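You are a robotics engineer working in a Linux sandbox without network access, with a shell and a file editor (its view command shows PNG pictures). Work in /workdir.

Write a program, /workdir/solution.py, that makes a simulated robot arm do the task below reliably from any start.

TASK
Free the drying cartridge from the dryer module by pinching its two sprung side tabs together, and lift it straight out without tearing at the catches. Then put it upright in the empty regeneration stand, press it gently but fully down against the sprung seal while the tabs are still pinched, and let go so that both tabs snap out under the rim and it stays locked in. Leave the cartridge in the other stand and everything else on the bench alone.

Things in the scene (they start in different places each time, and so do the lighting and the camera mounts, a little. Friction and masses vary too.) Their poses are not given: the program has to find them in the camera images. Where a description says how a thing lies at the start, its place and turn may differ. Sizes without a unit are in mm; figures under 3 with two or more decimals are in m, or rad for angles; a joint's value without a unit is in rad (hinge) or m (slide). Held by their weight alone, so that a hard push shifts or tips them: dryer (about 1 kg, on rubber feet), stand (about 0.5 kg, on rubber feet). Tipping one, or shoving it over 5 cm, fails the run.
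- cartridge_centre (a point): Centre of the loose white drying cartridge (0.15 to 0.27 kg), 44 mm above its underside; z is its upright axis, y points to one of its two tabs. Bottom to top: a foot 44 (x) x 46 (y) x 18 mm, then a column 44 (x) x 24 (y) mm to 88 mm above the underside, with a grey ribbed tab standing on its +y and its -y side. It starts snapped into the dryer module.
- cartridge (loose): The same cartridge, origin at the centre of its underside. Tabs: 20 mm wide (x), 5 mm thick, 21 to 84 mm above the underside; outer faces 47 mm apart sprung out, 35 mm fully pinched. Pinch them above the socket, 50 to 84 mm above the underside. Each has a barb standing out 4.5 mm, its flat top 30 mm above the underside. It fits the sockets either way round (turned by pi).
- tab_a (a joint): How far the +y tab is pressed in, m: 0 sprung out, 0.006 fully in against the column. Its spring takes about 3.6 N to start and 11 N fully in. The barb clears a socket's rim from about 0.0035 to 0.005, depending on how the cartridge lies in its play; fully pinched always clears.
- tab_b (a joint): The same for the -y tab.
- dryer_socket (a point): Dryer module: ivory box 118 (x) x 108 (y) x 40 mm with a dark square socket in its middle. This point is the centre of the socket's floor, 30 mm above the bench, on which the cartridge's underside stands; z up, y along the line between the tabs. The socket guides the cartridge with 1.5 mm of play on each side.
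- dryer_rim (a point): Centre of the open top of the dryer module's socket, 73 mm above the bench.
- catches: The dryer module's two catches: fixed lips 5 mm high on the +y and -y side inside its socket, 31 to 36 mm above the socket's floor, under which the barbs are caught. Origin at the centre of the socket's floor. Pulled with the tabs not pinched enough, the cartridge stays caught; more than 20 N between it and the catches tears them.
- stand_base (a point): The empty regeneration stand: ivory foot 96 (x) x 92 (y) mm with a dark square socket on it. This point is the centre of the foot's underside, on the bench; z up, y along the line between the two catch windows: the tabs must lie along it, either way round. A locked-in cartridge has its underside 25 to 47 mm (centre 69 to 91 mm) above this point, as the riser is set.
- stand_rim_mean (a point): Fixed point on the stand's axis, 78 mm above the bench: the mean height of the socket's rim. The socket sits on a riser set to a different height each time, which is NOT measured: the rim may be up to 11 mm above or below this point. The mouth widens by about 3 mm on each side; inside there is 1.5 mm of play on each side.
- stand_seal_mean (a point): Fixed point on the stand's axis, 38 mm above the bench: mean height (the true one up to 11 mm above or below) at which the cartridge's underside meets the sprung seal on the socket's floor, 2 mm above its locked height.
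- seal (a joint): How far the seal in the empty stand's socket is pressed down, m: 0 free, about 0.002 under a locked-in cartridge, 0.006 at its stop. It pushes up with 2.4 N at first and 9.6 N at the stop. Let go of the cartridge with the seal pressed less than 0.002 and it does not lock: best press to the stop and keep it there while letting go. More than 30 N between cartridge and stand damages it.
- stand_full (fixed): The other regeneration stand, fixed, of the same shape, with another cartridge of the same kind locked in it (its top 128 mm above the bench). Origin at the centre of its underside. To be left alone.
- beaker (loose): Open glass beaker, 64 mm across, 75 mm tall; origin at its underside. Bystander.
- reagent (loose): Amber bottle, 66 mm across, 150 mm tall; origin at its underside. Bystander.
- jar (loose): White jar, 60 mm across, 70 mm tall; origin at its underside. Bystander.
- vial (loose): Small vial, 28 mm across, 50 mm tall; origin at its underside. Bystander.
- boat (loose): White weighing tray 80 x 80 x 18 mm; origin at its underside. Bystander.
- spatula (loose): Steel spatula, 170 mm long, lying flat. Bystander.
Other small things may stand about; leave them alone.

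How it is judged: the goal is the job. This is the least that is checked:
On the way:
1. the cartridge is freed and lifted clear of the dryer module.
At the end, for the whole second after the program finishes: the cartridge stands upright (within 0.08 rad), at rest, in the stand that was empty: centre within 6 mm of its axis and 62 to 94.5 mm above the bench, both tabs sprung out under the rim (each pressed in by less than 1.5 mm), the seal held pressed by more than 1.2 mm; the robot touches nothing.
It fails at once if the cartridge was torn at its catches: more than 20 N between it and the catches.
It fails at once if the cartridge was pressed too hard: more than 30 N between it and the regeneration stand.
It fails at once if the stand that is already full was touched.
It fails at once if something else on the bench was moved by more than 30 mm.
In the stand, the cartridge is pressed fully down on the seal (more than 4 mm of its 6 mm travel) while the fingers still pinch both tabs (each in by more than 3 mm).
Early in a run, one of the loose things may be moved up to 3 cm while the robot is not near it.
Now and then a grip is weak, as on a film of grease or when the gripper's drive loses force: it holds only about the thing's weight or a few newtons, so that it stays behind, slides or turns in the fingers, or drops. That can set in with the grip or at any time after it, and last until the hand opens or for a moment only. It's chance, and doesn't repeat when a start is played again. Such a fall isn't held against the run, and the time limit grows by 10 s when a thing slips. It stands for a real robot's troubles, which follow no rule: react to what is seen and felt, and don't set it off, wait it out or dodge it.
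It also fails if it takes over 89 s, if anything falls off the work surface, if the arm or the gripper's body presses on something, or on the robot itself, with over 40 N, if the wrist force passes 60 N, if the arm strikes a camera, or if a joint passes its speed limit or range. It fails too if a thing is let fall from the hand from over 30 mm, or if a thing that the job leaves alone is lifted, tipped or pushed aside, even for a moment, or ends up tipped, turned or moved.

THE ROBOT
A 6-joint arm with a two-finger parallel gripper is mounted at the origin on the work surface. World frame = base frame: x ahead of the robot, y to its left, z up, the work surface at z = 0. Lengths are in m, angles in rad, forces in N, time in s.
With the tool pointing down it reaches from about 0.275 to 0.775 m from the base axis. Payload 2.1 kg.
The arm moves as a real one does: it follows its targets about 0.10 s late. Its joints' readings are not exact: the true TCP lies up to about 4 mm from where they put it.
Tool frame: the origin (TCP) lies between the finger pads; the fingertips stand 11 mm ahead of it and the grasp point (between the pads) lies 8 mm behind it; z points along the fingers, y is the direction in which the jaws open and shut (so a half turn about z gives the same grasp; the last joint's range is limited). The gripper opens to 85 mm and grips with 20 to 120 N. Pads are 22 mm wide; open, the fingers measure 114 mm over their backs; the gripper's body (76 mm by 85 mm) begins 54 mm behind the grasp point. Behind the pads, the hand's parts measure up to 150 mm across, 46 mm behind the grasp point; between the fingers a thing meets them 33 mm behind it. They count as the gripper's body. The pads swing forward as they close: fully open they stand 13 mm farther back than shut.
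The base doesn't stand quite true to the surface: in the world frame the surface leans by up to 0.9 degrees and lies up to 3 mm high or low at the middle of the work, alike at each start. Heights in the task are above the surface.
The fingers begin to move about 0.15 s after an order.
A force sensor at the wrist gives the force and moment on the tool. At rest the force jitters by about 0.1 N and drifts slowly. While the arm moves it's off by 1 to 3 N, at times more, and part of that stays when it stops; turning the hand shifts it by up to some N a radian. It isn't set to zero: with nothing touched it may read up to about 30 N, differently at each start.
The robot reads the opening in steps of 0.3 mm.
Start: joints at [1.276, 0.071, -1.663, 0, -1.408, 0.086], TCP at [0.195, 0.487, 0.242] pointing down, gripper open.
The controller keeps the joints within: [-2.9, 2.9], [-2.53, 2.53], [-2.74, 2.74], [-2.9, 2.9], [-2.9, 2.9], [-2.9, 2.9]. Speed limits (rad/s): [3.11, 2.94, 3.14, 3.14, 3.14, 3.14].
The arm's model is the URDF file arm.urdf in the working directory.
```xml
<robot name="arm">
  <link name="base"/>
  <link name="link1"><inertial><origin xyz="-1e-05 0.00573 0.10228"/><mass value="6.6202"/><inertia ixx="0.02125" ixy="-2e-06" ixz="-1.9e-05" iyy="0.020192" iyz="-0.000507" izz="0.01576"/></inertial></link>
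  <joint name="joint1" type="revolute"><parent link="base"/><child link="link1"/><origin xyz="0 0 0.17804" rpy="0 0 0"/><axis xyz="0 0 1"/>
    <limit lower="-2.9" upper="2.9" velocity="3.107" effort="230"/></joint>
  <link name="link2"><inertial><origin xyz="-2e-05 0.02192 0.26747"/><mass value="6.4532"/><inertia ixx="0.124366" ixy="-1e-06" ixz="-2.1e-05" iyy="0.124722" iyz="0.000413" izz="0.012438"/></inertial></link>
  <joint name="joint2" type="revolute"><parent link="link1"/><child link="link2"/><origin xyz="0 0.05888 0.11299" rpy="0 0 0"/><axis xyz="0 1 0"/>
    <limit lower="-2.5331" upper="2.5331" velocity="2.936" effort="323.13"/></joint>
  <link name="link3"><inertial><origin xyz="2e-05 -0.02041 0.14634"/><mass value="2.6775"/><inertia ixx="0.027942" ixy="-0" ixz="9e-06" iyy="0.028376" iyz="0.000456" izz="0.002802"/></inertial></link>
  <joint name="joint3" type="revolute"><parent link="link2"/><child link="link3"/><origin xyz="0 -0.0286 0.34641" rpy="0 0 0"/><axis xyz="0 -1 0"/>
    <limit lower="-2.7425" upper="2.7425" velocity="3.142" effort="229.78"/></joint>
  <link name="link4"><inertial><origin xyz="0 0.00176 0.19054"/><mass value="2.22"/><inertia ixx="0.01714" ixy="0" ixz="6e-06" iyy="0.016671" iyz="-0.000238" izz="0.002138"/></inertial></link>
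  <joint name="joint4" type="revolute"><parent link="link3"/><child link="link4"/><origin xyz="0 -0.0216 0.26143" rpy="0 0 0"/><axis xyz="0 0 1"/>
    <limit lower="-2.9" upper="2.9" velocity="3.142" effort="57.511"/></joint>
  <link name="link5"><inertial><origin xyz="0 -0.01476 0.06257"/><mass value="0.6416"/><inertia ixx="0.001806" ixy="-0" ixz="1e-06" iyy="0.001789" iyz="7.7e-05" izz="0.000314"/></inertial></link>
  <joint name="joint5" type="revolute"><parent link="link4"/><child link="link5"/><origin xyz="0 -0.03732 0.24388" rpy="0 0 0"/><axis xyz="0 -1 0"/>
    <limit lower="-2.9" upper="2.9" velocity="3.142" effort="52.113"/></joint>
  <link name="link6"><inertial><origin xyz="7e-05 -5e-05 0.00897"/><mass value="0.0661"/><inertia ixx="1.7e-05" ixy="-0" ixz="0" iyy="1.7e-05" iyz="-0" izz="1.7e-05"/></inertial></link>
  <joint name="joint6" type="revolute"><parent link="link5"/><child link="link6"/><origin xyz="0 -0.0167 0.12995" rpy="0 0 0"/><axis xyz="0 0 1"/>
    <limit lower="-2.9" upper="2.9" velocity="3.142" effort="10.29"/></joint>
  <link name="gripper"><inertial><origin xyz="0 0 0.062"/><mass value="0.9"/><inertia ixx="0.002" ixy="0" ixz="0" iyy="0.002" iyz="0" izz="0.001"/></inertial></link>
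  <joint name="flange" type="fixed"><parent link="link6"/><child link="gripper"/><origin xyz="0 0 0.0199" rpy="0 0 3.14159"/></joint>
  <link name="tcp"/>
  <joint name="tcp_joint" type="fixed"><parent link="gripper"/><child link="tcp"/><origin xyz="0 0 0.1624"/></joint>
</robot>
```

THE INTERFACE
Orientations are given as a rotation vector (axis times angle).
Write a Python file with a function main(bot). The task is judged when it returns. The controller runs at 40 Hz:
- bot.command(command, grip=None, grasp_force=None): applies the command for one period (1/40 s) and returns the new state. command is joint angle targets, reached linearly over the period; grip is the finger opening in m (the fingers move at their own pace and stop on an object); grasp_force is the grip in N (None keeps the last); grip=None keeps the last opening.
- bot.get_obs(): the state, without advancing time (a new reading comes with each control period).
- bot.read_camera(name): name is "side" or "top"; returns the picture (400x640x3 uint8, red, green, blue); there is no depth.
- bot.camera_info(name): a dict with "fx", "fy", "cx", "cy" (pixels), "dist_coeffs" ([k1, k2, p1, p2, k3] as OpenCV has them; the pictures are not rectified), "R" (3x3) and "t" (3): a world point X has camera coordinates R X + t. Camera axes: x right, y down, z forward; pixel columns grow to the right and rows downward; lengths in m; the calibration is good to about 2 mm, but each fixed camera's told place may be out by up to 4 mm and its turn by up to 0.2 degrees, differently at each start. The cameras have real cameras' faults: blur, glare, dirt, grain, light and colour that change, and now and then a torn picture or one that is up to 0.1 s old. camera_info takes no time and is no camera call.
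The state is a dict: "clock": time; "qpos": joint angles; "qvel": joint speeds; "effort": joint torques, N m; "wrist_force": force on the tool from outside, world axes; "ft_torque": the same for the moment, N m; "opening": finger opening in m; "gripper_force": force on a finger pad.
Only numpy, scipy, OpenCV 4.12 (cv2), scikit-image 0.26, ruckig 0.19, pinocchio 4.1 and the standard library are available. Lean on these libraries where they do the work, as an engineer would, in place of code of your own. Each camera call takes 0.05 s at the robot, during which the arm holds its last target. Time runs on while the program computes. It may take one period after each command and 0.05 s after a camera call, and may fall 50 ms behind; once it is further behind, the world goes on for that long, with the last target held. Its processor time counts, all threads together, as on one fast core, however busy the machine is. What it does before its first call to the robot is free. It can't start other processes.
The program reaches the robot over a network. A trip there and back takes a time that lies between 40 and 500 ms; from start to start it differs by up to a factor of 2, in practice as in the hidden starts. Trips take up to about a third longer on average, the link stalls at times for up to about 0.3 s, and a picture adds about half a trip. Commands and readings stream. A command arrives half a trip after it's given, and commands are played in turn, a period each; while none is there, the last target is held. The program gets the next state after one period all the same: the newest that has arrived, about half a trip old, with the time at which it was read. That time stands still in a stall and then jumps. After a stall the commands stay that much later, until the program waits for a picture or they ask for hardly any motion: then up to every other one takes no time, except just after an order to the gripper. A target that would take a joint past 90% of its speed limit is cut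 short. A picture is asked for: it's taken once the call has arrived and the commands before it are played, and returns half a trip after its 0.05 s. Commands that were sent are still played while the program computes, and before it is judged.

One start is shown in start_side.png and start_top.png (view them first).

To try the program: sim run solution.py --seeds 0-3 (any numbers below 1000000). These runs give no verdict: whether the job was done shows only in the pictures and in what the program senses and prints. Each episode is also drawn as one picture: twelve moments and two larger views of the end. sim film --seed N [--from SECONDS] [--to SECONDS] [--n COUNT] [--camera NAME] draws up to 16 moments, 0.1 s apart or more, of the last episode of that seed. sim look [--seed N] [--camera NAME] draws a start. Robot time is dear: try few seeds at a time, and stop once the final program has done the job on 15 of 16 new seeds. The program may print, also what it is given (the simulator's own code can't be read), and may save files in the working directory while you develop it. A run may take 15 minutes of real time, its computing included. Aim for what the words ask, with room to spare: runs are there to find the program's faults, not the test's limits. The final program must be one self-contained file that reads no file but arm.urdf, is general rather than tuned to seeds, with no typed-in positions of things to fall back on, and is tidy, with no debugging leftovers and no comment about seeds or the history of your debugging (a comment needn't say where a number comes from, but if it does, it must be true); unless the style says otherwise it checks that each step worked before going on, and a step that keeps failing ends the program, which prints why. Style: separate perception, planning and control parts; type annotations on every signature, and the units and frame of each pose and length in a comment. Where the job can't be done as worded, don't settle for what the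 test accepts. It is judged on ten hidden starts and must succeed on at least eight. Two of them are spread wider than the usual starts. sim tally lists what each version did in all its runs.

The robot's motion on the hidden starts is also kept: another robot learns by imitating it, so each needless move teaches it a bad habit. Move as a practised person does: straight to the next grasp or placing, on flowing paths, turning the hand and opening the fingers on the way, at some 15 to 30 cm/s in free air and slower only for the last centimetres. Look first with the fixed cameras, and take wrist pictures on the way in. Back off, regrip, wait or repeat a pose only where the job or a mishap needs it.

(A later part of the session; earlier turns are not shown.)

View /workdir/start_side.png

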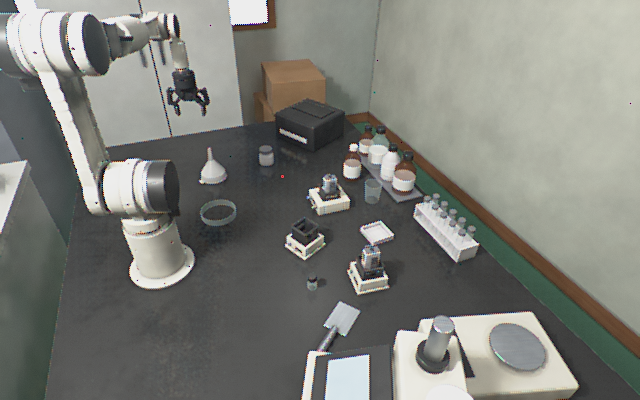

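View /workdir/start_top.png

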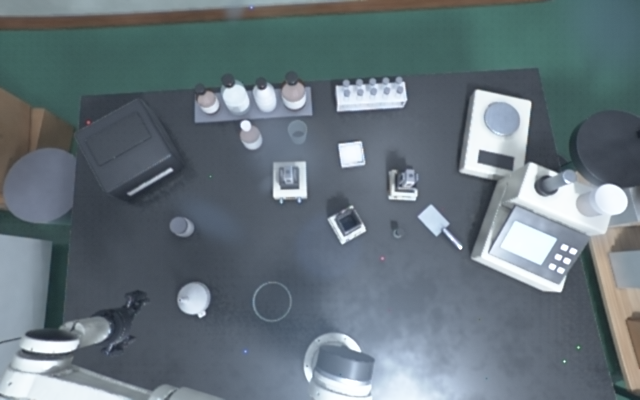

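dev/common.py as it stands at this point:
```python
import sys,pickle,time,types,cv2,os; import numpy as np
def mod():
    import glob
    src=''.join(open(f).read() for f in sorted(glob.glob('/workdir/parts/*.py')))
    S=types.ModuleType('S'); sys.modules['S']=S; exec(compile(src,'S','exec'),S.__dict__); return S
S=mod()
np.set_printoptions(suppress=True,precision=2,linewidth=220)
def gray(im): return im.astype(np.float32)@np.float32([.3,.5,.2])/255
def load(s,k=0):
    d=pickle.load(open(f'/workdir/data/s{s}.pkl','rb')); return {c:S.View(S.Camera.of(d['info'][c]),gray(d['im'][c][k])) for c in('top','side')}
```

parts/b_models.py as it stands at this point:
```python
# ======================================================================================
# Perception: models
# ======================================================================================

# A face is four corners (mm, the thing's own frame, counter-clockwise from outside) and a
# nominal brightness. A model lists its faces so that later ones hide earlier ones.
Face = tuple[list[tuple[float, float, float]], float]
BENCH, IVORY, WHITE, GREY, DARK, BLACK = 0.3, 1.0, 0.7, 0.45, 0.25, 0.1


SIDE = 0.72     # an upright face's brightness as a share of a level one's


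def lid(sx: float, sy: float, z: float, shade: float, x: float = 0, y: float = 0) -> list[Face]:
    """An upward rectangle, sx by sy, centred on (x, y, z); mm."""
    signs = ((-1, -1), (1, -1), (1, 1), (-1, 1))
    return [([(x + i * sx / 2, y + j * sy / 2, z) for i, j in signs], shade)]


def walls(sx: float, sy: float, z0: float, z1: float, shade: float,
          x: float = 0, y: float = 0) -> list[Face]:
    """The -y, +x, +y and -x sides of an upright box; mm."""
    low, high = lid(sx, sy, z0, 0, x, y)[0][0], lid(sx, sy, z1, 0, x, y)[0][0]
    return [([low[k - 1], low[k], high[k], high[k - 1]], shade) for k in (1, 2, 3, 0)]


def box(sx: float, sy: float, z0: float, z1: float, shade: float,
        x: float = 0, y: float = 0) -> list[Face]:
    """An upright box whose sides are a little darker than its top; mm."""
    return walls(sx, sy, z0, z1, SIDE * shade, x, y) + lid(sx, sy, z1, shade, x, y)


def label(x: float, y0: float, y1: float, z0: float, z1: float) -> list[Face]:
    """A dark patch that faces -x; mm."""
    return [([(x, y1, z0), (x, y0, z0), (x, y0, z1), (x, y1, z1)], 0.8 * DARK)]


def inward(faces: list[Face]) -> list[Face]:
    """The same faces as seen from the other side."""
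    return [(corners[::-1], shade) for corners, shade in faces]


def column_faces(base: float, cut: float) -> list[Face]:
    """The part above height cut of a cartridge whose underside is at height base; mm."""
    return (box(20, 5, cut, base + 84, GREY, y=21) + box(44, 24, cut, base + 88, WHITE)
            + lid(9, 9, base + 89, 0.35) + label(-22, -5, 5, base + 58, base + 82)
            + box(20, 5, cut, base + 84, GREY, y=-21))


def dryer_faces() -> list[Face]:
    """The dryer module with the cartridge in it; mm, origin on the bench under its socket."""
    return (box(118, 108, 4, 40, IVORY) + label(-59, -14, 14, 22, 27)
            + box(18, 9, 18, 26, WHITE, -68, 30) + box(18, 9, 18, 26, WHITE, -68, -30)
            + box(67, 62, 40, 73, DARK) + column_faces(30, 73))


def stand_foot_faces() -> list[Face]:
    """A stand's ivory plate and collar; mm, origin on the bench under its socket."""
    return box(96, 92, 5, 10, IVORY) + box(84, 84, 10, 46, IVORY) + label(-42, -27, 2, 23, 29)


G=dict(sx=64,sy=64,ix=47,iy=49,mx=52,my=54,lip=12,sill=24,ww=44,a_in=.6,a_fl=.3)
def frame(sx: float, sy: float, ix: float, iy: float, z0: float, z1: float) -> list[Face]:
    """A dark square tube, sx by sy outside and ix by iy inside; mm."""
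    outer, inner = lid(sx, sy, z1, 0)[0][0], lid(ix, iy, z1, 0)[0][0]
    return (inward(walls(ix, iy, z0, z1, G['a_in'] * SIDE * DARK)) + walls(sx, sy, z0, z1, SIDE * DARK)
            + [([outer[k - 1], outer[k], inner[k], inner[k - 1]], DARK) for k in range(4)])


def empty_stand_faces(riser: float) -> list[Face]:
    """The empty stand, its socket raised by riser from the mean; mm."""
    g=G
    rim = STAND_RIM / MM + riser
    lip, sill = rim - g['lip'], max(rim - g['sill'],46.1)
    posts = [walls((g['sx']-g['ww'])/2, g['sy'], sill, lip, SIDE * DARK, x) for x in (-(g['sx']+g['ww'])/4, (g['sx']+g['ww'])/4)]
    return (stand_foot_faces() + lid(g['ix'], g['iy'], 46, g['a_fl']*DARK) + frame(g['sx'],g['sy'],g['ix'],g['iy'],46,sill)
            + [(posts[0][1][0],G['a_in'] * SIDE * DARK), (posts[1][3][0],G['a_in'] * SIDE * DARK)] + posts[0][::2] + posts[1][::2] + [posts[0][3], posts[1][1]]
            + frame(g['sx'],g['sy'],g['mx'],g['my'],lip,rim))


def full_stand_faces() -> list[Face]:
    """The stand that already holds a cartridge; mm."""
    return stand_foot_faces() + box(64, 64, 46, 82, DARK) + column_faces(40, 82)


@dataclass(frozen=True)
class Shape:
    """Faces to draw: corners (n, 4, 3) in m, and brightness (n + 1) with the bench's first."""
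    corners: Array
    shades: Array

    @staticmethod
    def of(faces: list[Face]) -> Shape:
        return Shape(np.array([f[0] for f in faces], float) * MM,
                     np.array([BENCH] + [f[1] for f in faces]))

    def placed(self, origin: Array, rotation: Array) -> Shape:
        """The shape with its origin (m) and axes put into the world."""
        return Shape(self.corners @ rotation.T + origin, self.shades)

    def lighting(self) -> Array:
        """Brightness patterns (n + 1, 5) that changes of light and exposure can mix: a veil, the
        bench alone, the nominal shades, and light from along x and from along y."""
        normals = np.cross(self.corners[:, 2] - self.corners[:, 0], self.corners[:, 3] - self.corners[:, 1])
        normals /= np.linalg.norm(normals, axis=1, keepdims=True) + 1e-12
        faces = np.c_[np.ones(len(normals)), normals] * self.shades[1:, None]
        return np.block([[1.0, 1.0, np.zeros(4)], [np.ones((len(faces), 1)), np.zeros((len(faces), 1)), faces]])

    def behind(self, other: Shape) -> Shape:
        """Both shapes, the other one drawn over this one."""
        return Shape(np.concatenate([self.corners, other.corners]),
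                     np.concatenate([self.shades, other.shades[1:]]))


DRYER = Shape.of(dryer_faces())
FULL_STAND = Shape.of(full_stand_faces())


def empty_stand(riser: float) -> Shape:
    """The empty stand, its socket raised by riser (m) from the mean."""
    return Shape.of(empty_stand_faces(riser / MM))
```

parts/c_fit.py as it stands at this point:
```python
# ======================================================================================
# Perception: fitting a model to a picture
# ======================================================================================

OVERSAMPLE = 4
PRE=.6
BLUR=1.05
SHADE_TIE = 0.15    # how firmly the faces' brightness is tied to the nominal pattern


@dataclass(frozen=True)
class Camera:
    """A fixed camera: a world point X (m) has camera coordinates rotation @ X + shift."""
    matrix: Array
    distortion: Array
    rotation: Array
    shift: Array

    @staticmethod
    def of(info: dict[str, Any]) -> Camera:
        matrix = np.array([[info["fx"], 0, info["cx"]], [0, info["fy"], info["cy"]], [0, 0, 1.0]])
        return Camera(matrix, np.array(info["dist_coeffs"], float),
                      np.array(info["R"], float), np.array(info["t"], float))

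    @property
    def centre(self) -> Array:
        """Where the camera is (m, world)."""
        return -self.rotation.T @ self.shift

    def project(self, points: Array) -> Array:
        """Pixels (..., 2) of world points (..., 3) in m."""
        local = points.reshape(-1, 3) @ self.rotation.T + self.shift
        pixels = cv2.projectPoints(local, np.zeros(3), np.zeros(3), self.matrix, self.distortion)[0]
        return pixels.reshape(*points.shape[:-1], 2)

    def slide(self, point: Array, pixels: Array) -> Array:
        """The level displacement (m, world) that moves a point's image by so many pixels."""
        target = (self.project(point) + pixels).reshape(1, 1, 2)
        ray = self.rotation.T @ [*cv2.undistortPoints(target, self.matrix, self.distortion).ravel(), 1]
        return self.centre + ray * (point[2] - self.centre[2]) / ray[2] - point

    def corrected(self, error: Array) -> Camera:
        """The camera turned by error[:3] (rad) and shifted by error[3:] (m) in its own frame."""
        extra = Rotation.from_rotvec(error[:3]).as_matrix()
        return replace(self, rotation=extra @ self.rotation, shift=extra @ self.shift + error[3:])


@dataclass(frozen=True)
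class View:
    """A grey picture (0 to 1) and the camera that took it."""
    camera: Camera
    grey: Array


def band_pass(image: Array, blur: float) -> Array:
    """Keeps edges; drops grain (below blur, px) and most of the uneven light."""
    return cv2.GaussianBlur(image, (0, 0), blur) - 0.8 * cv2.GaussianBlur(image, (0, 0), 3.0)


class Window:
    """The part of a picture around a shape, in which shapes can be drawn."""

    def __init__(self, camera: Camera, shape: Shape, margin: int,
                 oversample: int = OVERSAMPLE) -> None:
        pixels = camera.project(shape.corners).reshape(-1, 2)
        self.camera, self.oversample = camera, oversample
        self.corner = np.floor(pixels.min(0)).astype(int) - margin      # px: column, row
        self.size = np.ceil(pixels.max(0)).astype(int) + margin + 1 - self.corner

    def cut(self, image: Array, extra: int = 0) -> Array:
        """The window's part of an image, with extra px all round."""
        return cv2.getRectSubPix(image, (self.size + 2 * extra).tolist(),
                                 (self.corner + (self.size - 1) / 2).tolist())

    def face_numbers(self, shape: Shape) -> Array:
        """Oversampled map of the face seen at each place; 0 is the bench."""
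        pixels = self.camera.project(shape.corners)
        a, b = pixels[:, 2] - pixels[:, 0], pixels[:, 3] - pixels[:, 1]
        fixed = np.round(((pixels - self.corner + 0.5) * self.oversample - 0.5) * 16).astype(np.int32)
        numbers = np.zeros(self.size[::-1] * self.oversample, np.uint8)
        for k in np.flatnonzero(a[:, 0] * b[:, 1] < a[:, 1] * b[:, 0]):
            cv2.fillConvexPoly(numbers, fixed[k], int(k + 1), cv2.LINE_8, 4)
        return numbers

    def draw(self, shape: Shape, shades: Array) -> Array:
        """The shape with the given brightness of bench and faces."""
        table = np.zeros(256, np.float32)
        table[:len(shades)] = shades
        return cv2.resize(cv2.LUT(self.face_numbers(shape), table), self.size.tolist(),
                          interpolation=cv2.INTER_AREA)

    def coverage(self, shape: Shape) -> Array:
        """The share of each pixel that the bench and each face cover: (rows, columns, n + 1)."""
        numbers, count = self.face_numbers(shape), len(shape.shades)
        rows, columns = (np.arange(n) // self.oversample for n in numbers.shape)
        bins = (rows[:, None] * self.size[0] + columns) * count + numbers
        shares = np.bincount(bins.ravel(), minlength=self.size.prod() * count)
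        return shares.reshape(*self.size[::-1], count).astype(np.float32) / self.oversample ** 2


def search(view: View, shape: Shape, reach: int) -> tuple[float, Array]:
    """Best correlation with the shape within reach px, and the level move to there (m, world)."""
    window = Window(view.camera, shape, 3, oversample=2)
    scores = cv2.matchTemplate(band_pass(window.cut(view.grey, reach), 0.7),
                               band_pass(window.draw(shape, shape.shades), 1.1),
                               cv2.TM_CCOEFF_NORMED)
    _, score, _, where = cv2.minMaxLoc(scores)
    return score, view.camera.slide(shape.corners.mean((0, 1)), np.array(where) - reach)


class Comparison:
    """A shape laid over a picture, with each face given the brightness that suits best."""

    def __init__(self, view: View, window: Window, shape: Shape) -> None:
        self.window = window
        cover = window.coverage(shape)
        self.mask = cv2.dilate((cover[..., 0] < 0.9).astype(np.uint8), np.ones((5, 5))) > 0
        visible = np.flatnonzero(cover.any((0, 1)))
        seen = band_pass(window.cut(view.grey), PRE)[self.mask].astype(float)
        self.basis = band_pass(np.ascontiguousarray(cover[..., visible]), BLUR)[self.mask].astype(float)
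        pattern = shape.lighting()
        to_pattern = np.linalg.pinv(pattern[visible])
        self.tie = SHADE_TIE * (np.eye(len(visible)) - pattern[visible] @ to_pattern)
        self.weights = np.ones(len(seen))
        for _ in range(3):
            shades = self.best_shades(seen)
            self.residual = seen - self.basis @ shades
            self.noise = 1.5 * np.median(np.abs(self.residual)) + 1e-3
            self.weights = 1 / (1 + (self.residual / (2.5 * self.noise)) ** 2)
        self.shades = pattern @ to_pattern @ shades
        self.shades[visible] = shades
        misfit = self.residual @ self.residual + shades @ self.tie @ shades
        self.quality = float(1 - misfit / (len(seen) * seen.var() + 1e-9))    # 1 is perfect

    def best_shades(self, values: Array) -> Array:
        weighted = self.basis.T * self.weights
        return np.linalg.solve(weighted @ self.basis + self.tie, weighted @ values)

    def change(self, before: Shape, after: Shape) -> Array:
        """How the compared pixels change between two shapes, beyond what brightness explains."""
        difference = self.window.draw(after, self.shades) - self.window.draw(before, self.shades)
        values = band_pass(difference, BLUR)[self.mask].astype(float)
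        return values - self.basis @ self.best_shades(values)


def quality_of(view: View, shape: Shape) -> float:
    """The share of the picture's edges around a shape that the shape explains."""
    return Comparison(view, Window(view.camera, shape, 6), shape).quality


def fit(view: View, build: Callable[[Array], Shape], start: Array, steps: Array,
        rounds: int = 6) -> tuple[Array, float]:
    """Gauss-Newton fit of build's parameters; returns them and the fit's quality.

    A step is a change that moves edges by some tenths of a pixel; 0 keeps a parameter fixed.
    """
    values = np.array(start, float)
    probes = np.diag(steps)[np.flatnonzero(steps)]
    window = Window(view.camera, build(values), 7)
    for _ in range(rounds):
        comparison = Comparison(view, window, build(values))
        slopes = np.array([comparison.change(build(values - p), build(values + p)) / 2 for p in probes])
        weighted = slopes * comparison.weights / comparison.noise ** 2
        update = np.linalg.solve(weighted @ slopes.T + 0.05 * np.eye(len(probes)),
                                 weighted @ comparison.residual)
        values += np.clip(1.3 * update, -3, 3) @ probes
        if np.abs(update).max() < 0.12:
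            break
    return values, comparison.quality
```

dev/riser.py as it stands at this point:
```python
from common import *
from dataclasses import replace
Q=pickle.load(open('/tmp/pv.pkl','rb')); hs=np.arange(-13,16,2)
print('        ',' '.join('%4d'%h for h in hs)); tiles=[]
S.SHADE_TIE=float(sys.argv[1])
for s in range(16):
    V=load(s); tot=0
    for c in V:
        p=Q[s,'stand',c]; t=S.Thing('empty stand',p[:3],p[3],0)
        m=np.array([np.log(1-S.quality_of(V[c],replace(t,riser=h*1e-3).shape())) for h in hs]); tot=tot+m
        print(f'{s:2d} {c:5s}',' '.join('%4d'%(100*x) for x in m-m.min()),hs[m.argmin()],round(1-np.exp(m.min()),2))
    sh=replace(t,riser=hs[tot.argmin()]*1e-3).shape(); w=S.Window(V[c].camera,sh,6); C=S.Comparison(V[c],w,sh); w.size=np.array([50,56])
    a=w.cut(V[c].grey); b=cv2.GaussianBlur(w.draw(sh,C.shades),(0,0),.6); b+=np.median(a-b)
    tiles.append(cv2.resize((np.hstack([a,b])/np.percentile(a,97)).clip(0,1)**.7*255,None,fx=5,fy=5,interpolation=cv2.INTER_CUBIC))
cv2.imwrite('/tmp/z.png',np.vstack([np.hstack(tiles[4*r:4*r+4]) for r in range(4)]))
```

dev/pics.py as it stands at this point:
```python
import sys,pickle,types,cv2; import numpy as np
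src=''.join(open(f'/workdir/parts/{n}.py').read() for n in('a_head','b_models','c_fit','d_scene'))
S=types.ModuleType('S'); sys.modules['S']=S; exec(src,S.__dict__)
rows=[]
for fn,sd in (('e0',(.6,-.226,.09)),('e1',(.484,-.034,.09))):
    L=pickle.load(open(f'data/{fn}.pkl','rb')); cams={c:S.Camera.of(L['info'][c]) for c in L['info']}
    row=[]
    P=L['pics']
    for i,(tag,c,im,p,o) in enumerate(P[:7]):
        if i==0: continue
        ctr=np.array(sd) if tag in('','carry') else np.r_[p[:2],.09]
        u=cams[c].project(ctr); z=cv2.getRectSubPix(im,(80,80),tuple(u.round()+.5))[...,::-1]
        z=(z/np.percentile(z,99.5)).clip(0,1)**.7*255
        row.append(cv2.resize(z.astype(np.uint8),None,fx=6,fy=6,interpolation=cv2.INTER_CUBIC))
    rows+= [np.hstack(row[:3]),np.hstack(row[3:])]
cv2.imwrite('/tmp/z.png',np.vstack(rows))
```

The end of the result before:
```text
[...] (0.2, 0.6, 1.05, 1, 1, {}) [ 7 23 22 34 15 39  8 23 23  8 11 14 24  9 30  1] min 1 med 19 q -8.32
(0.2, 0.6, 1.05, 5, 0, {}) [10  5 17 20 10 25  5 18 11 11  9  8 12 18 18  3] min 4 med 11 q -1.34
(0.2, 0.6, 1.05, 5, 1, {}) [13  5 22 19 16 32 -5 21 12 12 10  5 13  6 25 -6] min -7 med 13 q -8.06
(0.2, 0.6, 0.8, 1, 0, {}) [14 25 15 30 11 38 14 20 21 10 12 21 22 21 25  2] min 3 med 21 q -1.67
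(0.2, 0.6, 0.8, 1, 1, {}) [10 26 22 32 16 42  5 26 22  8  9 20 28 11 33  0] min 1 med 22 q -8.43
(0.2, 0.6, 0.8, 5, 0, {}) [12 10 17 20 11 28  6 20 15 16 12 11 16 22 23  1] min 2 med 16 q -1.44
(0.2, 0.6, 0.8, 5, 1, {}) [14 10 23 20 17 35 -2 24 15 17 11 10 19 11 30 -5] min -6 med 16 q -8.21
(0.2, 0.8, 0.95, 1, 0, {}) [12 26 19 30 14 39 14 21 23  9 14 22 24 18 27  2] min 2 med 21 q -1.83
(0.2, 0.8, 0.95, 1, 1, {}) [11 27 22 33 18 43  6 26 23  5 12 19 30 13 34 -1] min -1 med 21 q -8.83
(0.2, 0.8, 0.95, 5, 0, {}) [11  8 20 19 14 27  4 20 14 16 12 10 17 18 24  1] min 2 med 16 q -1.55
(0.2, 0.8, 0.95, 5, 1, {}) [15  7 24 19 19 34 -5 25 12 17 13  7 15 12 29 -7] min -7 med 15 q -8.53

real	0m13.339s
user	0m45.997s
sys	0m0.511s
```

```bash
cd /workdir; python3 - <<'E'
s=open('parts/b_models.py').read()
a=s.index("@dataclass(frozen=True)\nclass Shape"); b=s.index("DRYER = Shape")
s=s[:a]+'''@dataclass(frozen=True)
class Shape:
    """Faces to draw. Those with the same nominal brightness and normal form one surface."""
    corners: Array      # (faces, 4, 3), m
    surfaces: Array     # (faces), each face's surface; number 0 is the bench
    shades: Array       # (surfaces), nominal brightness
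    normals: Array      # (surfaces, 3), in the thing's own frame

    @staticmethod
    def of(faces: list[Face]) -> Shape:
        corners = np.array([face[0] for face in faces], float)
        normals = np.cross(corners[:, 2] - corners[:, 0], corners[:, 3] - corners[:, 1])
        looks = [(face[1], *normal) for face, normal in zip(faces, np.sign(normals).tolist())]
        distinct = [(BENCH, 0, 0, 0), *dict.fromkeys(looks)]
        table = np.array(distinct)
        return Shape(corners * MM, np.array([distinct.index(look) for look in looks]),
                     table[:, 0], table[:, 1:])

    def placed(self, origin: Array, rotation: Array) -> Shape:
        """The shape with its origin (m) and axes put into the world."""
        return replace(self, corners=self.corners @ rotation.T + origin)

    def behind(self, other: Shape) -> Shape:
        """Both shapes, the other one drawn over this one."""
        return Shape(np.concatenate([self.corners, other.corners]),
                     np.r_[self.surfaces, other.surfaces + len(self.shades) - 1],
                     np.r_[self.shades, other.shades[1:]], np.r_[self.normals, other.normals[1:]])

    def lighting(self) -> Array:
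        """Brightness patterns (surfaces, 6) that light and exposure mix: a veil, the bench
        alone, the nominal shades, and light from along each axis."""
        bench = np.arange(len(self.shades)) == 0
        return np.c_[np.ones(len(bench)), bench, self.shades, self.normals * self.shades[:, None]]


'''+s[b:]
a=s.index("def stand_foot_faces"); b=s.index("def full_stand_faces")
s=s[:a]+'''G=dict(sx=64,sy=64,ix=47,iy=49,mx=52,my=54,lip=12,sill=24,ww=44,a_in=.6,a_fl=.3,pz0=5,pz=10,cx=84,cy=84,cz=46,lz0=23,lz1=29,ly0=-27,ly1=2,dark=.25,side=.72,a_sill=1.1,led=25,ledz=27)
def stand_foot_faces() -> list[Face]:
    """A stand's ivory plate and collar; mm, origin on the bench under its socket."""
    g=G
    return box(96, 92, g['pz0'], g['pz'], .95*IVORY) + box(g['cx'], g['cy'], g['pz'], g['cz'], IVORY) + label(-g['cx']/2, g['ly0'], g['ly1'], g['lz0'], g['lz1'])+label(-g['cx']/2,g['led']-2.5,g['led']+2.5,g['ledz']-2.5,g['ledz']+2.5)


def frame(sx: float, sy: float, ix: float, iy: float, z0: float, z1: float, top) -> list[Face]:
    """A dark square tube, sx by sy outside and ix by iy inside; mm."""
    outer, inner = lid(sx, sy, z1, 0)[0][0], lid(ix, iy, z1, 0)[0][0]
    return (inward(walls(ix, iy, z0, z1, G['a_in'] * G['side'] * G['dark'])) + walls(sx, sy, z0, z1, G['side'] * G['dark'])
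            + [([outer[k - 1], outer[k], inner[k], inner[k - 1]], top[k]) for k in range(4)])


def empty_stand_faces(riser: float) -> list[Face]:
    """The empty stand, its socket raised by riser from the mean; mm."""
    g=G; o=g['side']*g['dark']; i=g['a_in']*o; d=g['dark']
    rim = STAND_RIM / MM + riser
    lip, sill = rim - g['lip'], max(rim - g['sill'],g['cz']+.1)
    posts = [walls((g['sx']-g['ww'])/2, g['sy'], sill, lip, o, x) for x in (-(g['sx']+g['ww'])/4, (g['sx']+g['ww'])/4)]
    return (stand_foot_faces() + lid(g['ix'], g['iy'], g['cz'], g['a_fl']*d) + frame(g['sx'],g['sy'],g['ix'],g['iy'],g['cz'],sill,(i,d*g['a_sill'],i,d*g['a_sill']*1.01))
            + [(posts[0][1][0],i), (posts[1][3][0],i)] + posts[0][::2] + posts[1][::2] + [posts[0][3], posts[1][1]]
            + frame(g['sx'],g['sy'],g['mx'],g['my'],lip,rim,(d,)*4))


'''+s[b:]
open('parts/b_models.py','w').write(s)
s=open('parts/c_fit.py').read()
s=s.replace("int(k + 1)","int(shape.surfaces[k])").replace("PRE=.6\nBLUR=1.05","PRE=.8\nBLUR=.95").replace("SHADE_TIE = 0.15","SHADE_TIE = 1.0 ")
open('parts/c_fit.py','w').write(s)
E
sed -i 's|^def gray(im).*|def gray(im): return (im.astype(np.float32)@np.float32([.3,.5,.2])/255+.02)**.4|' dev/common.py
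cat > dev/geom2.py <<'E'
from common import *
from multiprocessing import Pool
Q=pickle.load(open('/tmp/pv.pkl','rb'))
ref=[5,3,9,9.5,13,5,-2,12,7,7,12,5,13,-4,9,-1]
T={(s,c):S.Thing('empty stand',Q[s,'stand',c][:3],Q[s,'stand',c][3],ref[s]*1e-3) for s in range(16) for c in('side','top')}
VV=[load(s) for s in range(16)]
keys=[k for k in S.G if k not in('a_in','a_fl','dark','side','a_sill','cz')]
def job(a):
    s,g,T=a; H=np.zeros((len(keys),)*2); b=np.zeros(len(keys)); o={}; q=[]
    for c in('side','top'):
        S.G.update(g); v=VV[s][c]; t=T[s,c] if c=='side' else S.replace(T[s,c],riser=o[s,'side'].riser)
        t,qq=S.refine(v,t,0,c=='side'); o[s,c]=t; q.append(qq)
        C=S.Comparison(v,S.Window(v.camera,t.shape(),7),t.shape())
        J=[C.change(t.changed(-p).shape(),t.changed(p).shape())/2 for p in np.diag([1e-3,1e-3,.02,2e-3])[:3+(c=='side')]]; f=len(J)
        for k in keys:
            S.G[k]=g[k]-1.5; A=t.shape(); S.G[k]=g[k]+1.5; B=t.shape(); S.G[k]=g[k]; J.append(C.change(A,B)/2)
        J=np.array(J); Jw=J*C.weights/C.noise**2; h=Jw@J.T; bb=Jw@C.residual
        K=h[f:,:f]@np.linalg.inv(h[:f,:f]); H+=h[f:,f:]-K@h[:f,f:]; b+=bb[f:]-K@bb[:f]
    return H,b,o,q
def ev(a):
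    g,T=a; S.G.update(g); return np.mean([np.log(1-S.quality_of(VV[s][c],t.shape())) for (s,c),t in T.items()])
g=dict(S.G)
with Pool(4) as P:
  for it in range(12):
    R=P.map(job,[(s,g,T) for s in range(16)])
    d=np.linalg.solve(sum(r[0] for r in R)+20*np.eye(len(keys)),sum(r[1] for r in R))
    for r in R: T.update(r[2])
    for k,x in zip(keys,d): g[k]+=1.5*np.clip(1.3*x,-1,1)
    if it%3==0:
      for k in('a_in','a_fl','dark','side','a_sill'):
        c=[g[k]*f for f in(.75,.9,1.003,1.15)]; g[k]=c[np.argmin(P.map(ev,[({**g,k:x},T) for x in c]))]
    print(np.mean([r[3] for r in R],0)*100)
print({k:round(float(v),2) for k,v in g.items()}); print([round(T[s,'side'].riser*1e3,1) for s in range(16)])
S.G.update(g); hs=np.arange(-9,17,2)
for s in range(16):
    v=VV[s]['side']; t=T[s,'side']; m=np.array([np.log(1-S.quality_of(v,S.replace(t,riser=h*1e-3).shape())) for h in hs]); print(f'{s:2d}',' '.join('%4d'%(100*x) for x in m-m.min()),hs[m.argmin()])
E
export OMP_NUM_THREADS=1 OPENBLAS_NUM_THREADS=1; time python3 dev/geom2.py
```

```text
[83.83 88.11]
[85.11 88.86]
[85.55 88.84]
[85.74 88.82]
[85.92 88.98]
[85.96 88.96]
[85.96 88.98]
[86.07 89.02]
[86.04 89.11]
[86.09 89.01]
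[85.97 89.06]
[86.   89.08]
{'sx': 62.98, 'sy': 63.57, 'ix': 38.89, 'iy': 46.75, 'mx': 49.78, 'my': 50.76, 'lip': 8.49, 'sill': 25.94, 'ww': 48.13, 'a_in': 0.23, 'a_fl': 0.17, 'pz0': 7.91, 'pz': 11.57, 'cx': 84.71, 'cy': 84.76, 'cz': 46.0, 'lz0': 23.5, 'lz1': 28.84, 'ly0': -26.76, 'ly1': 1.16, 'dark': 0.29, 'side': 1.26, 'a_sill': 1.03, 'led': 25.72, 'ledz': 22.04}
[np.float64(4.7), np.float64(1.8), np.float64(9.1), np.float64(7.9), np.float64(13.4), np.float64(4.3), np.float64(-2.5), np.float64(10.8), np.float64(6.5), np.float64(8.7), np.float64(10.7), np.float64(4.0), np.float64(13.7), np.float64(-4.8), np.float64(7.3), np.float64(-2.2)]
 0   29   34   39   42   33   15    0    0   19   51   74   86   88 5
 1   57   51   43   31   13    0    0   17   44   65   77   76   68 1
 2   89   87   83   76   83   81   71   48   20    0   18   50   79 9
 3   89   76   62   57   55   52   38   17    0    3   27   59   84 7
 4  110  125  119   94   68   51   40   35   28   18    7    0    2 13
 5   87   90   89   83   65   36    9    0   22   53   81   97  104 5
 6   42   29   11    0    6   29   49   59   61   57   56   54   53 -3
 7  112  111   96   71   56   51   48   42   29   11    0   15   45 11
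 8   90   95   92   77   58   36   15    3    0    8   25   39   50 7
 9   61   67   55   40   38   33   25   12    0    0   14   34   55 9
10   81   86   74   51   37   31   28   23   14    5    0    8   21 11
11   86   95   83   62   38   15    1    0   14   32   44   51   50 5
12  100  109   95   72   52   44   46   50   46   33   13    0    2 13
13   45   19    0    9   39   66   85   96  100  101  100   98   97 -5
14   95  103   96   80   67   49   27   10    0    4   20   41   56 7
15   36   23    9    0    2   13   27   41   53   63   69   72   72 -3

real	0m16.381s
user	0m51.058s
sys	0m0.592s
```

```bash
cd /workdir; cat > /tmp/n.py <<'E'
import sys; sys.path.insert(0,'dev')
from common import *
for fn in('e0','e1'):
    D=pickle.load(open(f'data/{fn}.pkl','rb')); L=D['log']; cams={c:S.Camera.of(D['info'][c]) for c in D['info']}
    for tag in('close','insert','open'):
        X=[l for l in L if l['tag']==tag]
        if not X: continue
        f0=X[0]['wrist_force']; t0=X[0]['ft_torque']; R=S.turn(X[0]['cmd'][3])
        print(fn,tag)
        for l in X[::3 if tag!='open' else 2]:
            f=R.T@(l['wrist_force']-f0)
            if (tag=='insert' and abs(f).max()>.8) or (tag!='insert' and 0<l['gripper_force'] and l['opening']>.0315) or l is X[0]: print('  %.3f g %.1f op %.1f gf %.2f'%(l['clock'],l['g']*1e3,l['opening']*1e3,l['gripper_force']),f,R.T@(l['ft_torque']-t0),R.T@(l['tcp']-l['cmd'][:3])*1e3, round(l['tcp'][2]*1e3,2))
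    V={c:S.View(cams[c],gray(im)) for _,c,im,_,_ in D['pics'][:2]}
    seen=[S.measure(V,x) for x in S.detect(V['top'])]
    for tag,c,im,p,o in D['pics'][2:]:
        print(tag,c,round(o['clock'],2),[((t.base-s[c][0].base)*1e3,round(t.yaw-s[c][0].yaw,3),round(q,2)) for s in seen[:2] for t,q in [S.refine(S.View(cams[c],gray(im)),s[c][0],14)]])
E
python3 /tmp/n.py | sed 's/np.float64//g; s/array//g'
```

```text
e0 close
  4.958 g 71.6 op 72.0 gf 0.00 [0. 0. 0.] [0. 0. 0.] [ 0.   -0.08  0.02] 97.52
  6.608 g 46.0 op 50.4 gf 0.71 [-0.04  1.07  1.34] [ 0.27 -0.01 -0.  ] [-0.12 -0.    0.01] 97.51
  6.675 g 46.0 op 49.4 gf 1.22 [0.22 2.57 2.52] [ 0.52 -0.04  0.01] [-0.16 -0.1   0.04] 97.54
  6.767 g 46.0 op 47.8 gf 1.87 [0.22 3.84 3.93] [ 0.79 -0.04  0.  ] [-0.21 -0.26  0.09] 97.58
  6.833 g 46.0 op 47.1 gf 2.13 [0.48 3.68 4.52] [ 0.78 -0.05 -0.01] [-0.25 -0.45  0.14] 97.64
  6.908 g 46.0 op 46.0 gf 3.34 [0.54 2.43 3.69] [ 0.51 -0.06  0.01] [-0.26 -0.72  0.24] 97.73
  6.992 g 46.0 op 46.0 gf 3.66 [0.17 1.59 3.58] [ 0.31 -0.04  0.01] [-0.22 -0.76  0.23] 97.72
  7.058 g 46.0 op 46.0 gf 3.72 [0.24 1.44 3.04] [ 0.26 -0.03  0.  ] [-0.21 -0.74  0.18] 97.68
  7.125 g 46.0 op 46.0 gf 3.88 [0.28 1.03 2.56] [ 0.15 -0.02 -0.01] [-0.21 -0.59  0.12] 97.61
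  7.208 g 45.2 op 46.0 gf 3.99 [0.34 0.39 2.15] [ 0.01 -0.04  0.01] [-0.22 -0.42  0.11] 97.61
  7.283 g 44.0 op 46.0 gf 3.99 [-0.    0.    2.23] [-0.04  0.    0.02] [-0.17 -0.29  0.1 ] 97.6
  7.358 g 42.8 op 46.0 gf 3.97 [-0.21  0.11  1.47] [-0.04  0.03  0.02] [-0.14 -0.17  0.06] 97.56
  7.425 g 41.6 op 46.0 gf 3.96 [-0.17  0.07  1.52] [-0.05  0.06  0.01] [-0.11 -0.08  0.02] 97.52
  7.508 g 40.4 op 45.8 gf 4.12 [-0.19  0.19  1.67] [-0.01  0.06  0.01] [-0.1  -0.06  0.01] 97.5
  7.575 g 39.2 op 44.7 gf 4.71 [-0.29  0.68  2.81] [0.1  0.05 0.02] [-0.12 -0.06  0.02] 97.52
  7.658 g 38.4 op 43.4 gf 5.39 [-0.17  1.16  4.37] [0.22 0.04 0.02] [-0.14 -0.1   0.06] 97.56
  7.733 g 38.4 op 42.1 gf 6.06 [0.06 1.26 6.37] [ 0.27 -0.01  0.02] [-0.17 -0.23  0.18] 97.68
  7.792 g 38.4 op 41.3 gf 6.64 [0.3  1.6  8.26] [ 0.35 -0.05  0.02] [-0.18 -0.37  0.28] 97.77
  7.883 g 38.4 op 39.8 gf 7.41 [0.5  1.76 9.32] [ 0.39 -0.12  0.04] [-0.21 -0.56  0.46] 97.96
  7.958 g 38.4 op 38.7 gf 8.07 [0.88 1.83 9.61] [ 0.41 -0.18  0.03] [-0.23 -0.74  0.62] 98.12
  8.042 g 38.4 op 38.5 gf 8.10 [0.91 1.77 8.2 ] [ 0.42 -0.17  0.02] [-0.22 -0.87  0.65] 98.15
  8.117 g 38.4 op 38.5 gf 8.10 [0.97 1.53 8.16] [ 0.35 -0.19  0.02] [-0.23 -0.9   0.65] 98.14
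  8.175 g 38.4 op 38.5 gf 8.09 [0.85 1.24 8.02] [ 0.3  -0.17  0.02] [-0.22 -0.91  0.65] 98.14
  8.250 g 38.4 op 38.5 gf 8.09 [0.63 1.12 7.89] [ 0.23 -0.14  0.02] [-0.21 -0.84  0.66] 98.16
  8.325 g 37.6 op 38.5 gf 8.08 [0.3  0.96 7.58] [ 0.17 -0.1   0.02] [-0.19 -0.74  0.65] 98.15
  8.408 g 36.4 op 38.5 gf 8.08 [0.42 0.54 7.31] [ 0.08 -0.09  0.02] [-0.19 -0.62  0.66] 98.16
  8.475 g 35.2 op 38.5 gf 8.08 [0.33 0.29 7.18] [ 0.05 -0.07  0.03] [-0.19 -0.54  0.67] 98.17
  8.558 g 34.0 op 38.5 gf 8.07 [ 0.21 -0.04  7.02] [-0.01 -0.05  0.01] [-0.18 -0.45  0.67] 98.17
  8.633 g 32.8 op 38.0 gf 8.46 [0.31 0.03 8.63] [ 0.   -0.1   0.03] [-0.19 -0.45  0.74] 98.23
  8.708 g 31.6 op 36.7 gf 9.14 [ 0.68  0.17 10.74] [ 0.01 -0.17  0.04] [-0.21 -0.49  0.86] 98.35
  8.775 g 30.4 op 35.6 gf 9.75 [ 0.9   0.21 12.38] [ 0.04 -0.23  0.03] [-0.22 -0.53  0.97] 98.46
  8.858 g 29.6 op 34.6 gf 10.43 [ 1.31  0.38 13.02] [ 0.08 -0.26  0.03] [-0.24 -0.57  1.09] 98.58
  8.925 g 29.6 op 33.5 gf 12.68 [ 1.47  3.46 16.82] [ 0.76 -0.31  0.03] [-0.25 -0.57  1.19] 98.68
  9.000 g 29.6 op 32.5 gf 19.62 [ 1.88  3.74 19.72] [ 0.78 -0.37  0.03] [-0.27 -0.67  1.4 ] 98.9
e0 insert
  13.567 g 29.6 op 30.4 gf 30.37 [0. 0. 0.] [0. 0. 0.] [-0.01 -0.03  0.04] 152.62
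  14.033 g 29.6 op 30.4 gf 33.80 [ 2.64  0.13 23.01] [-0.13 -0.67  0.01] [-0.8   0.04 11.13] 150.62
  14.108 g 29.6 op 30.4 gf 36.33 [ 5.62  1.92 40.03] [ 0.2  -1.42 -0.01] [-1.6   0.14 11.51] 150.17
  14.183 g 29.6 op 30.4 gf 38.19 [ 5.37  3.37 50.92] [ 0.36 -1.34  0.  ] [-2.69  0.4  10.87] 149.45
  14.250 g 29.6 op 30.4 gf 39.87 [ 7.23  4.75 61.17] [ 0.65 -1.71  0.01] [-3.51  0.6  10.32] 148.9
approach side 3.13 [(([-0.07,  0.06, -0.  ]), (0.004), 0.69), (([ 0.12, -0.3 , -0.  ]), (-0.001), 0.83)]
approach top 3.42 [(([-0.54, -0.36,  0.  ]), (-0.006), 0.68), (([-0.16, -0.2 ,  0.  ]), (-0.009), 0.92)]
down side 4.94 [(([-0.35,  0.22, -0.  ]), (-0.002), 0.59), (([  2.74, -17.04,  -0.  ]), (-0.003), 0.86)]
carry side 13.09 [(([ 0.49, -0.5 , -0.  ]), (0.024), 0.56), (([  3.19, -16.23,  -0.  ]), (-0.0), 0.76)]
carry top 13.35 [(([-0.04, -0.85,  0.  ]), (0.003), 0.82), (([-51.17,  14.39,   0.  ]), (0.092), 0.12)]
e1 close
  4.942 g 71.6 op 72.0 gf 0.00 [0. 0. 0.] [0. 0. 0.] [-0.05 -0.02 -0.01] 96.23
  6.233 g 51.2 op 56.4 gf 0.60 [0.29 1.02 0.94] [ 0.26 -0.03 -0.  ] [-0.06  0.17  0.03] 96.28
  6.308 g 50.4 op 55.4 gf 0.55 [0.16 0.98 1.13] [ 0.23 -0.02 -0.  ] [-0.11  0.25  0.09] 96.33
  6.383 g 50.0 op 54.1 gf 0.54 [0.17 0.91 0.99] [0.23 0.01 0.  ] [-0.13  0.22  0.12] 96.37
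  6.442 g 49.6 op 53.0 gf 1.46 [0.46 2.67 2.63] [ 0.61 -0.04  0.  ] [-0.14  0.2   0.15] 96.39
  6.533 g 49.6 op 51.7 gf 1.84 [0.45 3.52 3.7 ] [ 0.78 -0.07 -0.01] [-0.25  0.25  0.26] 96.5
  6.608 g 49.6 op 51.0 gf 1.97 [0.52 3.74 3.79] [ 0.83 -0.09 -0.  ] [-0.3   0.06  0.33] 96.57
  6.675 g 49.6 op 50.4 gf 2.02 [0.59 3.95 3.6 ] [ 0.84 -0.1  -0.01] [-0.31 -0.23  0.34] 96.59
  6.758 g 49.6 op 49.7 gf 2.19 [0.54 4.15 4.12] [ 0.9  -0.1  -0.01] [-0.33 -0.53  0.35] 96.59
  6.833 g 49.6 op 49.7 gf 2.11 [0.51 3.95 4.11] [ 0.88 -0.08  0.01] [-0.32 -0.74  0.32] 96.57
  6.908 g 49.6 op 49.7 gf 1.97 [0.11 3.7  3.55] [ 0.81 -0.01  0.01] [-0.22 -0.88  0.21] 96.45
  6.983 g 49.6 op 49.7 gf 1.87 [-0.32  3.56  3.43] [0.78 0.06 0.  ] [-0.14 -1.03  0.15] 96.4
  7.042 g 49.6 op 49.7 gf 1.63 [-0.55  3.15  3.2 ] [0.68 0.07 0.02] [-0.11 -1.17  0.13] 96.38
  7.133 g 49.6 op 49.7 gf 0.99 [-0.28  1.73  2.  ] [0.41 0.05 0.  ] [ 0.01 -1.22 -0.01] 96.23
  7.200 g 49.6 op 49.7 gf 0.61 [-0.12  1.16  0.88] [ 0.25  0.05 -0.01] [ 0.11 -1.15 -0.13] 96.11
  7.283 g 49.2 op 49.7 gf 0.36 [-0.28  0.81  0.05] [ 0.14  0.07 -0.01] [ 0.18 -0.94 -0.25] 95.99
  7.358 g 48.0 op 49.7 gf 0.22 [ 0.15  0.36 -0.11] [ 0.07  0.04 -0.  ] [ 0.24 -0.67 -0.32] 95.93
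  7.425 g 46.8 op 49.7 gf 0.21 [ 0.26  0.36 -0.32] [ 0.07  0.01 -0.02] [ 0.23 -0.46 -0.29] 95.95
  7.508 g 45.6 op 49.7 gf 0.20 [ 0.39  0.33 -0.16] [ 0.08 -0.02 -0.01] [ 0.19 -0.3  -0.23] 96.01
  7.575 g 44.4 op 49.4 gf 0.60 [0.44 1.16 0.95] [ 0.25 -0.02 -0.01] [ 0.16 -0.24 -0.18] 96.06
  7.650 g 44.4 op 48.4 gf 1.24 [0.56 2.44 2.26] [ 0.52 -0.03 -0.01] [ 0.12 -0.26 -0.09] 96.16
  7.733 g 44.4 op 47.1 gf 2.39 [0.48 2.21 3.31] [ 0.5  -0.03 -0.01] [ 0.06 -0.34  0.01] 96.26
  7.800 g 44.4 op 46.3 gf 3.52 [0.5  1.22 2.9 ] [ 0.24 -0.05 -0.02] [ 0.03 -0.47  0.07] 96.31
  7.867 g 44.0 op 45.2 gf 4.43 [0.52 1.16 3.33] [ 0.22 -0.08 -0.03] [ 0.02 -0.55  0.09] 96.34
  7.958 g 44.0 op 44.5 gf 4.78 [0.71 1.26 3.25] [ 0.21 -0.12 -0.02] [-0.01 -0.53  0.14] 96.38
  8.025 g 43.6 op 44.5 gf 4.77 [0.81 0.81 3.25] [ 0.15 -0.13 -0.02] [-0.03 -0.46  0.15] 96.39
  8.108 g 42.4 op 44.5 gf 4.77 [0.89 0.74 3.27] [ 0.1  -0.16 -0.03] [-0.04 -0.38  0.14] 96.39
  8.183 g 41.2 op 44.2 gf 4.94 [0.82 0.86 3.25] [ 0.11 -0.16 -0.02] [-0.04 -0.34  0.13] 96.37
  8.258 g 40.0 op 44.2 gf 4.98 [1.07 0.66 3.53] [ 0.06 -0.18 -0.01] [-0.06 -0.29  0.14] 96.38
  8.333 g 38.8 op 44.2 gf 4.98 [1.08 0.49 3.43] [ 0.02 -0.19 -0.02] [-0.07 -0.21  0.14] 96.38
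  8.408 g 37.6 op 42.9 gf 5.61 [1.65 0.61 5.55] [ 0.08 -0.29 -0.03] [-0.1  -0.13  0.17] 96.41
  8.475 g 36.4 op 41.9 gf 6.28 [2.59 0.63 9.52] [ 0.1  -0.49 -0.03] [-0.14 -0.08  0.24] 96.49
  8.558 g 35.2 op 40.6 gf 6.98 [ 3.07  0.61 10.13] [ 0.12 -0.56 -0.04] [-0.17 -0.07  0.41] 96.65
  8.633 g 34.0 op 39.5 gf 7.66 [ 3.38  0.42 12.22] [ 0.12 -0.63 -0.04] [-0.18 -0.09  0.54] 96.79
  8.708 g 32.8 op 38.2 gf 8.34 [ 3.64  0.59 13.32] [ 0.12 -0.67 -0.05] [-0.2  -0.06  0.68] 96.92
  8.783 g 31.6 op 37.2 gf 9.02 [ 3.92  0.36 15.34] [ 0.1  -0.74 -0.05] [-0.22 -0.04  0.81] 97.05
  8.850 g 30.4 op 35.9 gf 9.67 [ 4.22  0.37 17.25] [ 0.1  -0.81 -0.04] [-0.23 -0.03  0.92] 97.16
  8.933 g 29.6 op 34.8 gf 10.38 [ 4.68  0.31 17.81] [ 0.1  -0.88 -0.04] [-0.24 -0.02  1.06] 97.3
  9.008 g 29.6 op 33.5 gf 13.03 [ 5.02  1.05 19.47] [ 0.21 -0.95 -0.05] [-0.28  0.14  1.22] 97.46
  9.083 g 29.6 op 32.5 gf 20.16 [ 5.72  0.88 21.21] [ 0.18 -1.13 -0.04] [-0.35  0.12  1.46] 97.7
e1 insert
  13.667 g 29.6 op 30.4 gf 29.98 [0. 0. 0.] [0. 0. 0.] [-0.03  0.    0.08] 164.42
  15.925 g 29.6 op 30.4 gf 30.49 [ 0.76 -0.13  2.99] [-0.04 -0.1   0.  ] [-0.1  -0.02  1.43] 146.59
  16.000 g 29.6 op 30.4 gf 30.86 [1.17 0.13 5.56] [-0.04 -0.21  0.01] [-0.18 -0.01  1.63] 146.49
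  16.075 g 29.6 op 30.4 gf 31.33 [1.66 0.07 8.64] [-0.06 -0.32  0.01] [-0.29 -0.01  1.83] 146.38
  16.133 g 29.6 op 30.4 gf 31.61 [ 2.1   0.05 10.56] [-0.07 -0.4   0.01] [-0.39  0.    1.88] 146.32
  16.225 g 29.6 op 30.4 gf 32.01 [ 2.65  0.04 13.35] [-0.07 -0.53  0.01] [-0.56  0.01  1.93] 146.25
  16.292 g 29.6 op 30.4 gf 32.32 [ 2.85  0.04 15.39] [-0.08 -0.63  0.  ] [-0.64  0.02  1.87] 146.19
  16.375 g 29.6 op 30.4 gf 32.69 [ 3.32  0.18 17.99] [-0.09 -0.74  0.01] [-0.73  0.02  1.8 ] 146.13
  16.450 g 29.6 op 30.4 gf 32.93 [ 3.46  0.17 19.41] [-0.09 -0.79  0.01] [-0.76  0.03  1.76] 146.09
  16.525 g 29.6 op 30.4 gf 32.97 [ 3.61  0.16 19.52] [-0.09 -0.81  0.  ] [-0.78  0.03  1.75] 146.08
  16.600 g 29.6 op 30.4 gf 32.97 [ 3.64  0.16 19.65] [-0.09 -0.82  0.  ] [-0.78  0.03  1.74] 146.07
e1 open
  16.942 g 30.0 op 30.4 gf 32.97 [0. 0. 0.] [0. 0. 0.] [-0.78  0.03  1.75] 146.08
  17.342 g 39.6 op 32.0 gf 21.63 [-0.93  0.07 -6.82] [ 0.01  0.18 -0.01] [-0.65  0.03  1.52] 145.85
  17.375 g 40.8 op 32.8 gf 16.66 [-0.88 -0.1  -7.06] [ 0.01  0.22 -0.  ] [-0.57  0.03  1.36] 145.69
  17.442 g 42.0 op 34.3 gf 10.43 [-1.86 -0.02 -8.55] [0.04 0.4  0.  ] [-0.5   0.03  1.11] 145.44
  17.492 g 43.2 op 35.6 gf 9.74 [-2.2  -0.02 -9.93] [0.05 0.46 0.  ] [-0.5   0.02  1.01] 145.33
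  17.542 g 44.4 op 36.9 gf 9.06 [ -2.24  -0.17 -11.04] [ 0.05  0.51 -0.01] [-0.46  0.02  0.9 ] 145.23
  17.592 g 45.6 op 38.0 gf 8.38 [ -2.55  -0.17 -12.15] [ 0.05  0.56 -0.  ] [-0.42  0.02  0.79] 145.11
  17.642 g 46.8 op 39.3 gf 7.70 [ -2.69  -0.12 -13.39] [ 0.06  0.61 -0.01] [-0.38  0.01  0.67] 145.0
  17.692 g 48.0 op 40.3 gf 7.02 [ -3.02  -0.28 -14.58] [ 0.07  0.67 -0.01] [-0.32  0.01  0.54] 144.87
  17.742 g 49.2 op 41.6 gf 6.35 [ -3.22  -0.38 -15.19] [ 0.08  0.73 -0.01] [-0.27  0.01  0.4 ] 144.73
  17.783 g 50.4 op 42.4 gf 5.86 [ -3.44  -0.32 -15.13] [ 0.07  0.78 -0.01] [-0.22  0.01  0.27] 144.6
  17.842 g 51.6 op 43.9 gf 5.00 [ -3.72  -0.36 -16.73] [ 0.08  0.85 -0.  ] [-0.16 -0.    0.1 ] 144.43
  17.883 g 52.8 op 45.0 gf 4.50 [ -4.    -0.22 -17.07] [ 0.09  0.91 -0.  ] [-0.11  0.   -0.02] 144.31
  17.942 g 54.0 op 46.3 gf 3.64 [ -4.05  -0.22 -18.74] [ 0.1   0.91 -0.01] [-0.03 -0.   -0.17] 144.16
approach side 3.12 [(([ 0.19,  0.12, -0.  ]), (-0.012), 0.69), (([-0.18, -0.03, -0.  ]), (0.001), 0.87)]
approach top 3.42 [(([0.09, 0.34, 0.  ]), (0.001), 0.51), (([-0.15,  0.12,  0.  ]), (-0.002), 0.93)]
down side 4.93 [(([-0.1 ,  0.01, -0.  ]), (-0.01), 0.68), (([ 22.38, -10.3 ,  -0.  ]), (0.002), 0.85)]
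carry side 13.17 [(([ 0.32,  0.43, -0.  ]), (-0.007), 0.6), (([22.59, -9.5 , -0.  ]), (0.002), 0.74)]
carry top 13.45 [(([0.53, 0.79, 0.  ]), (0.009), 0.8), (([ 27.41, -11.31,   0.  ]), (-0.057), 0.26)]
insert side 16.92 [(([ 0.25,  0.37, -0.  ]), (-0.005), 0.61), (([22.41, -9.74, -0.  ]), (0.004), 0.67)]
leave side 19.73 [(([ 0.44,  0.2 , -0.  ]), (-0.009), 0.61), (([22.45, -9.68, -0.  ]), (0.005), 0.68)]
```

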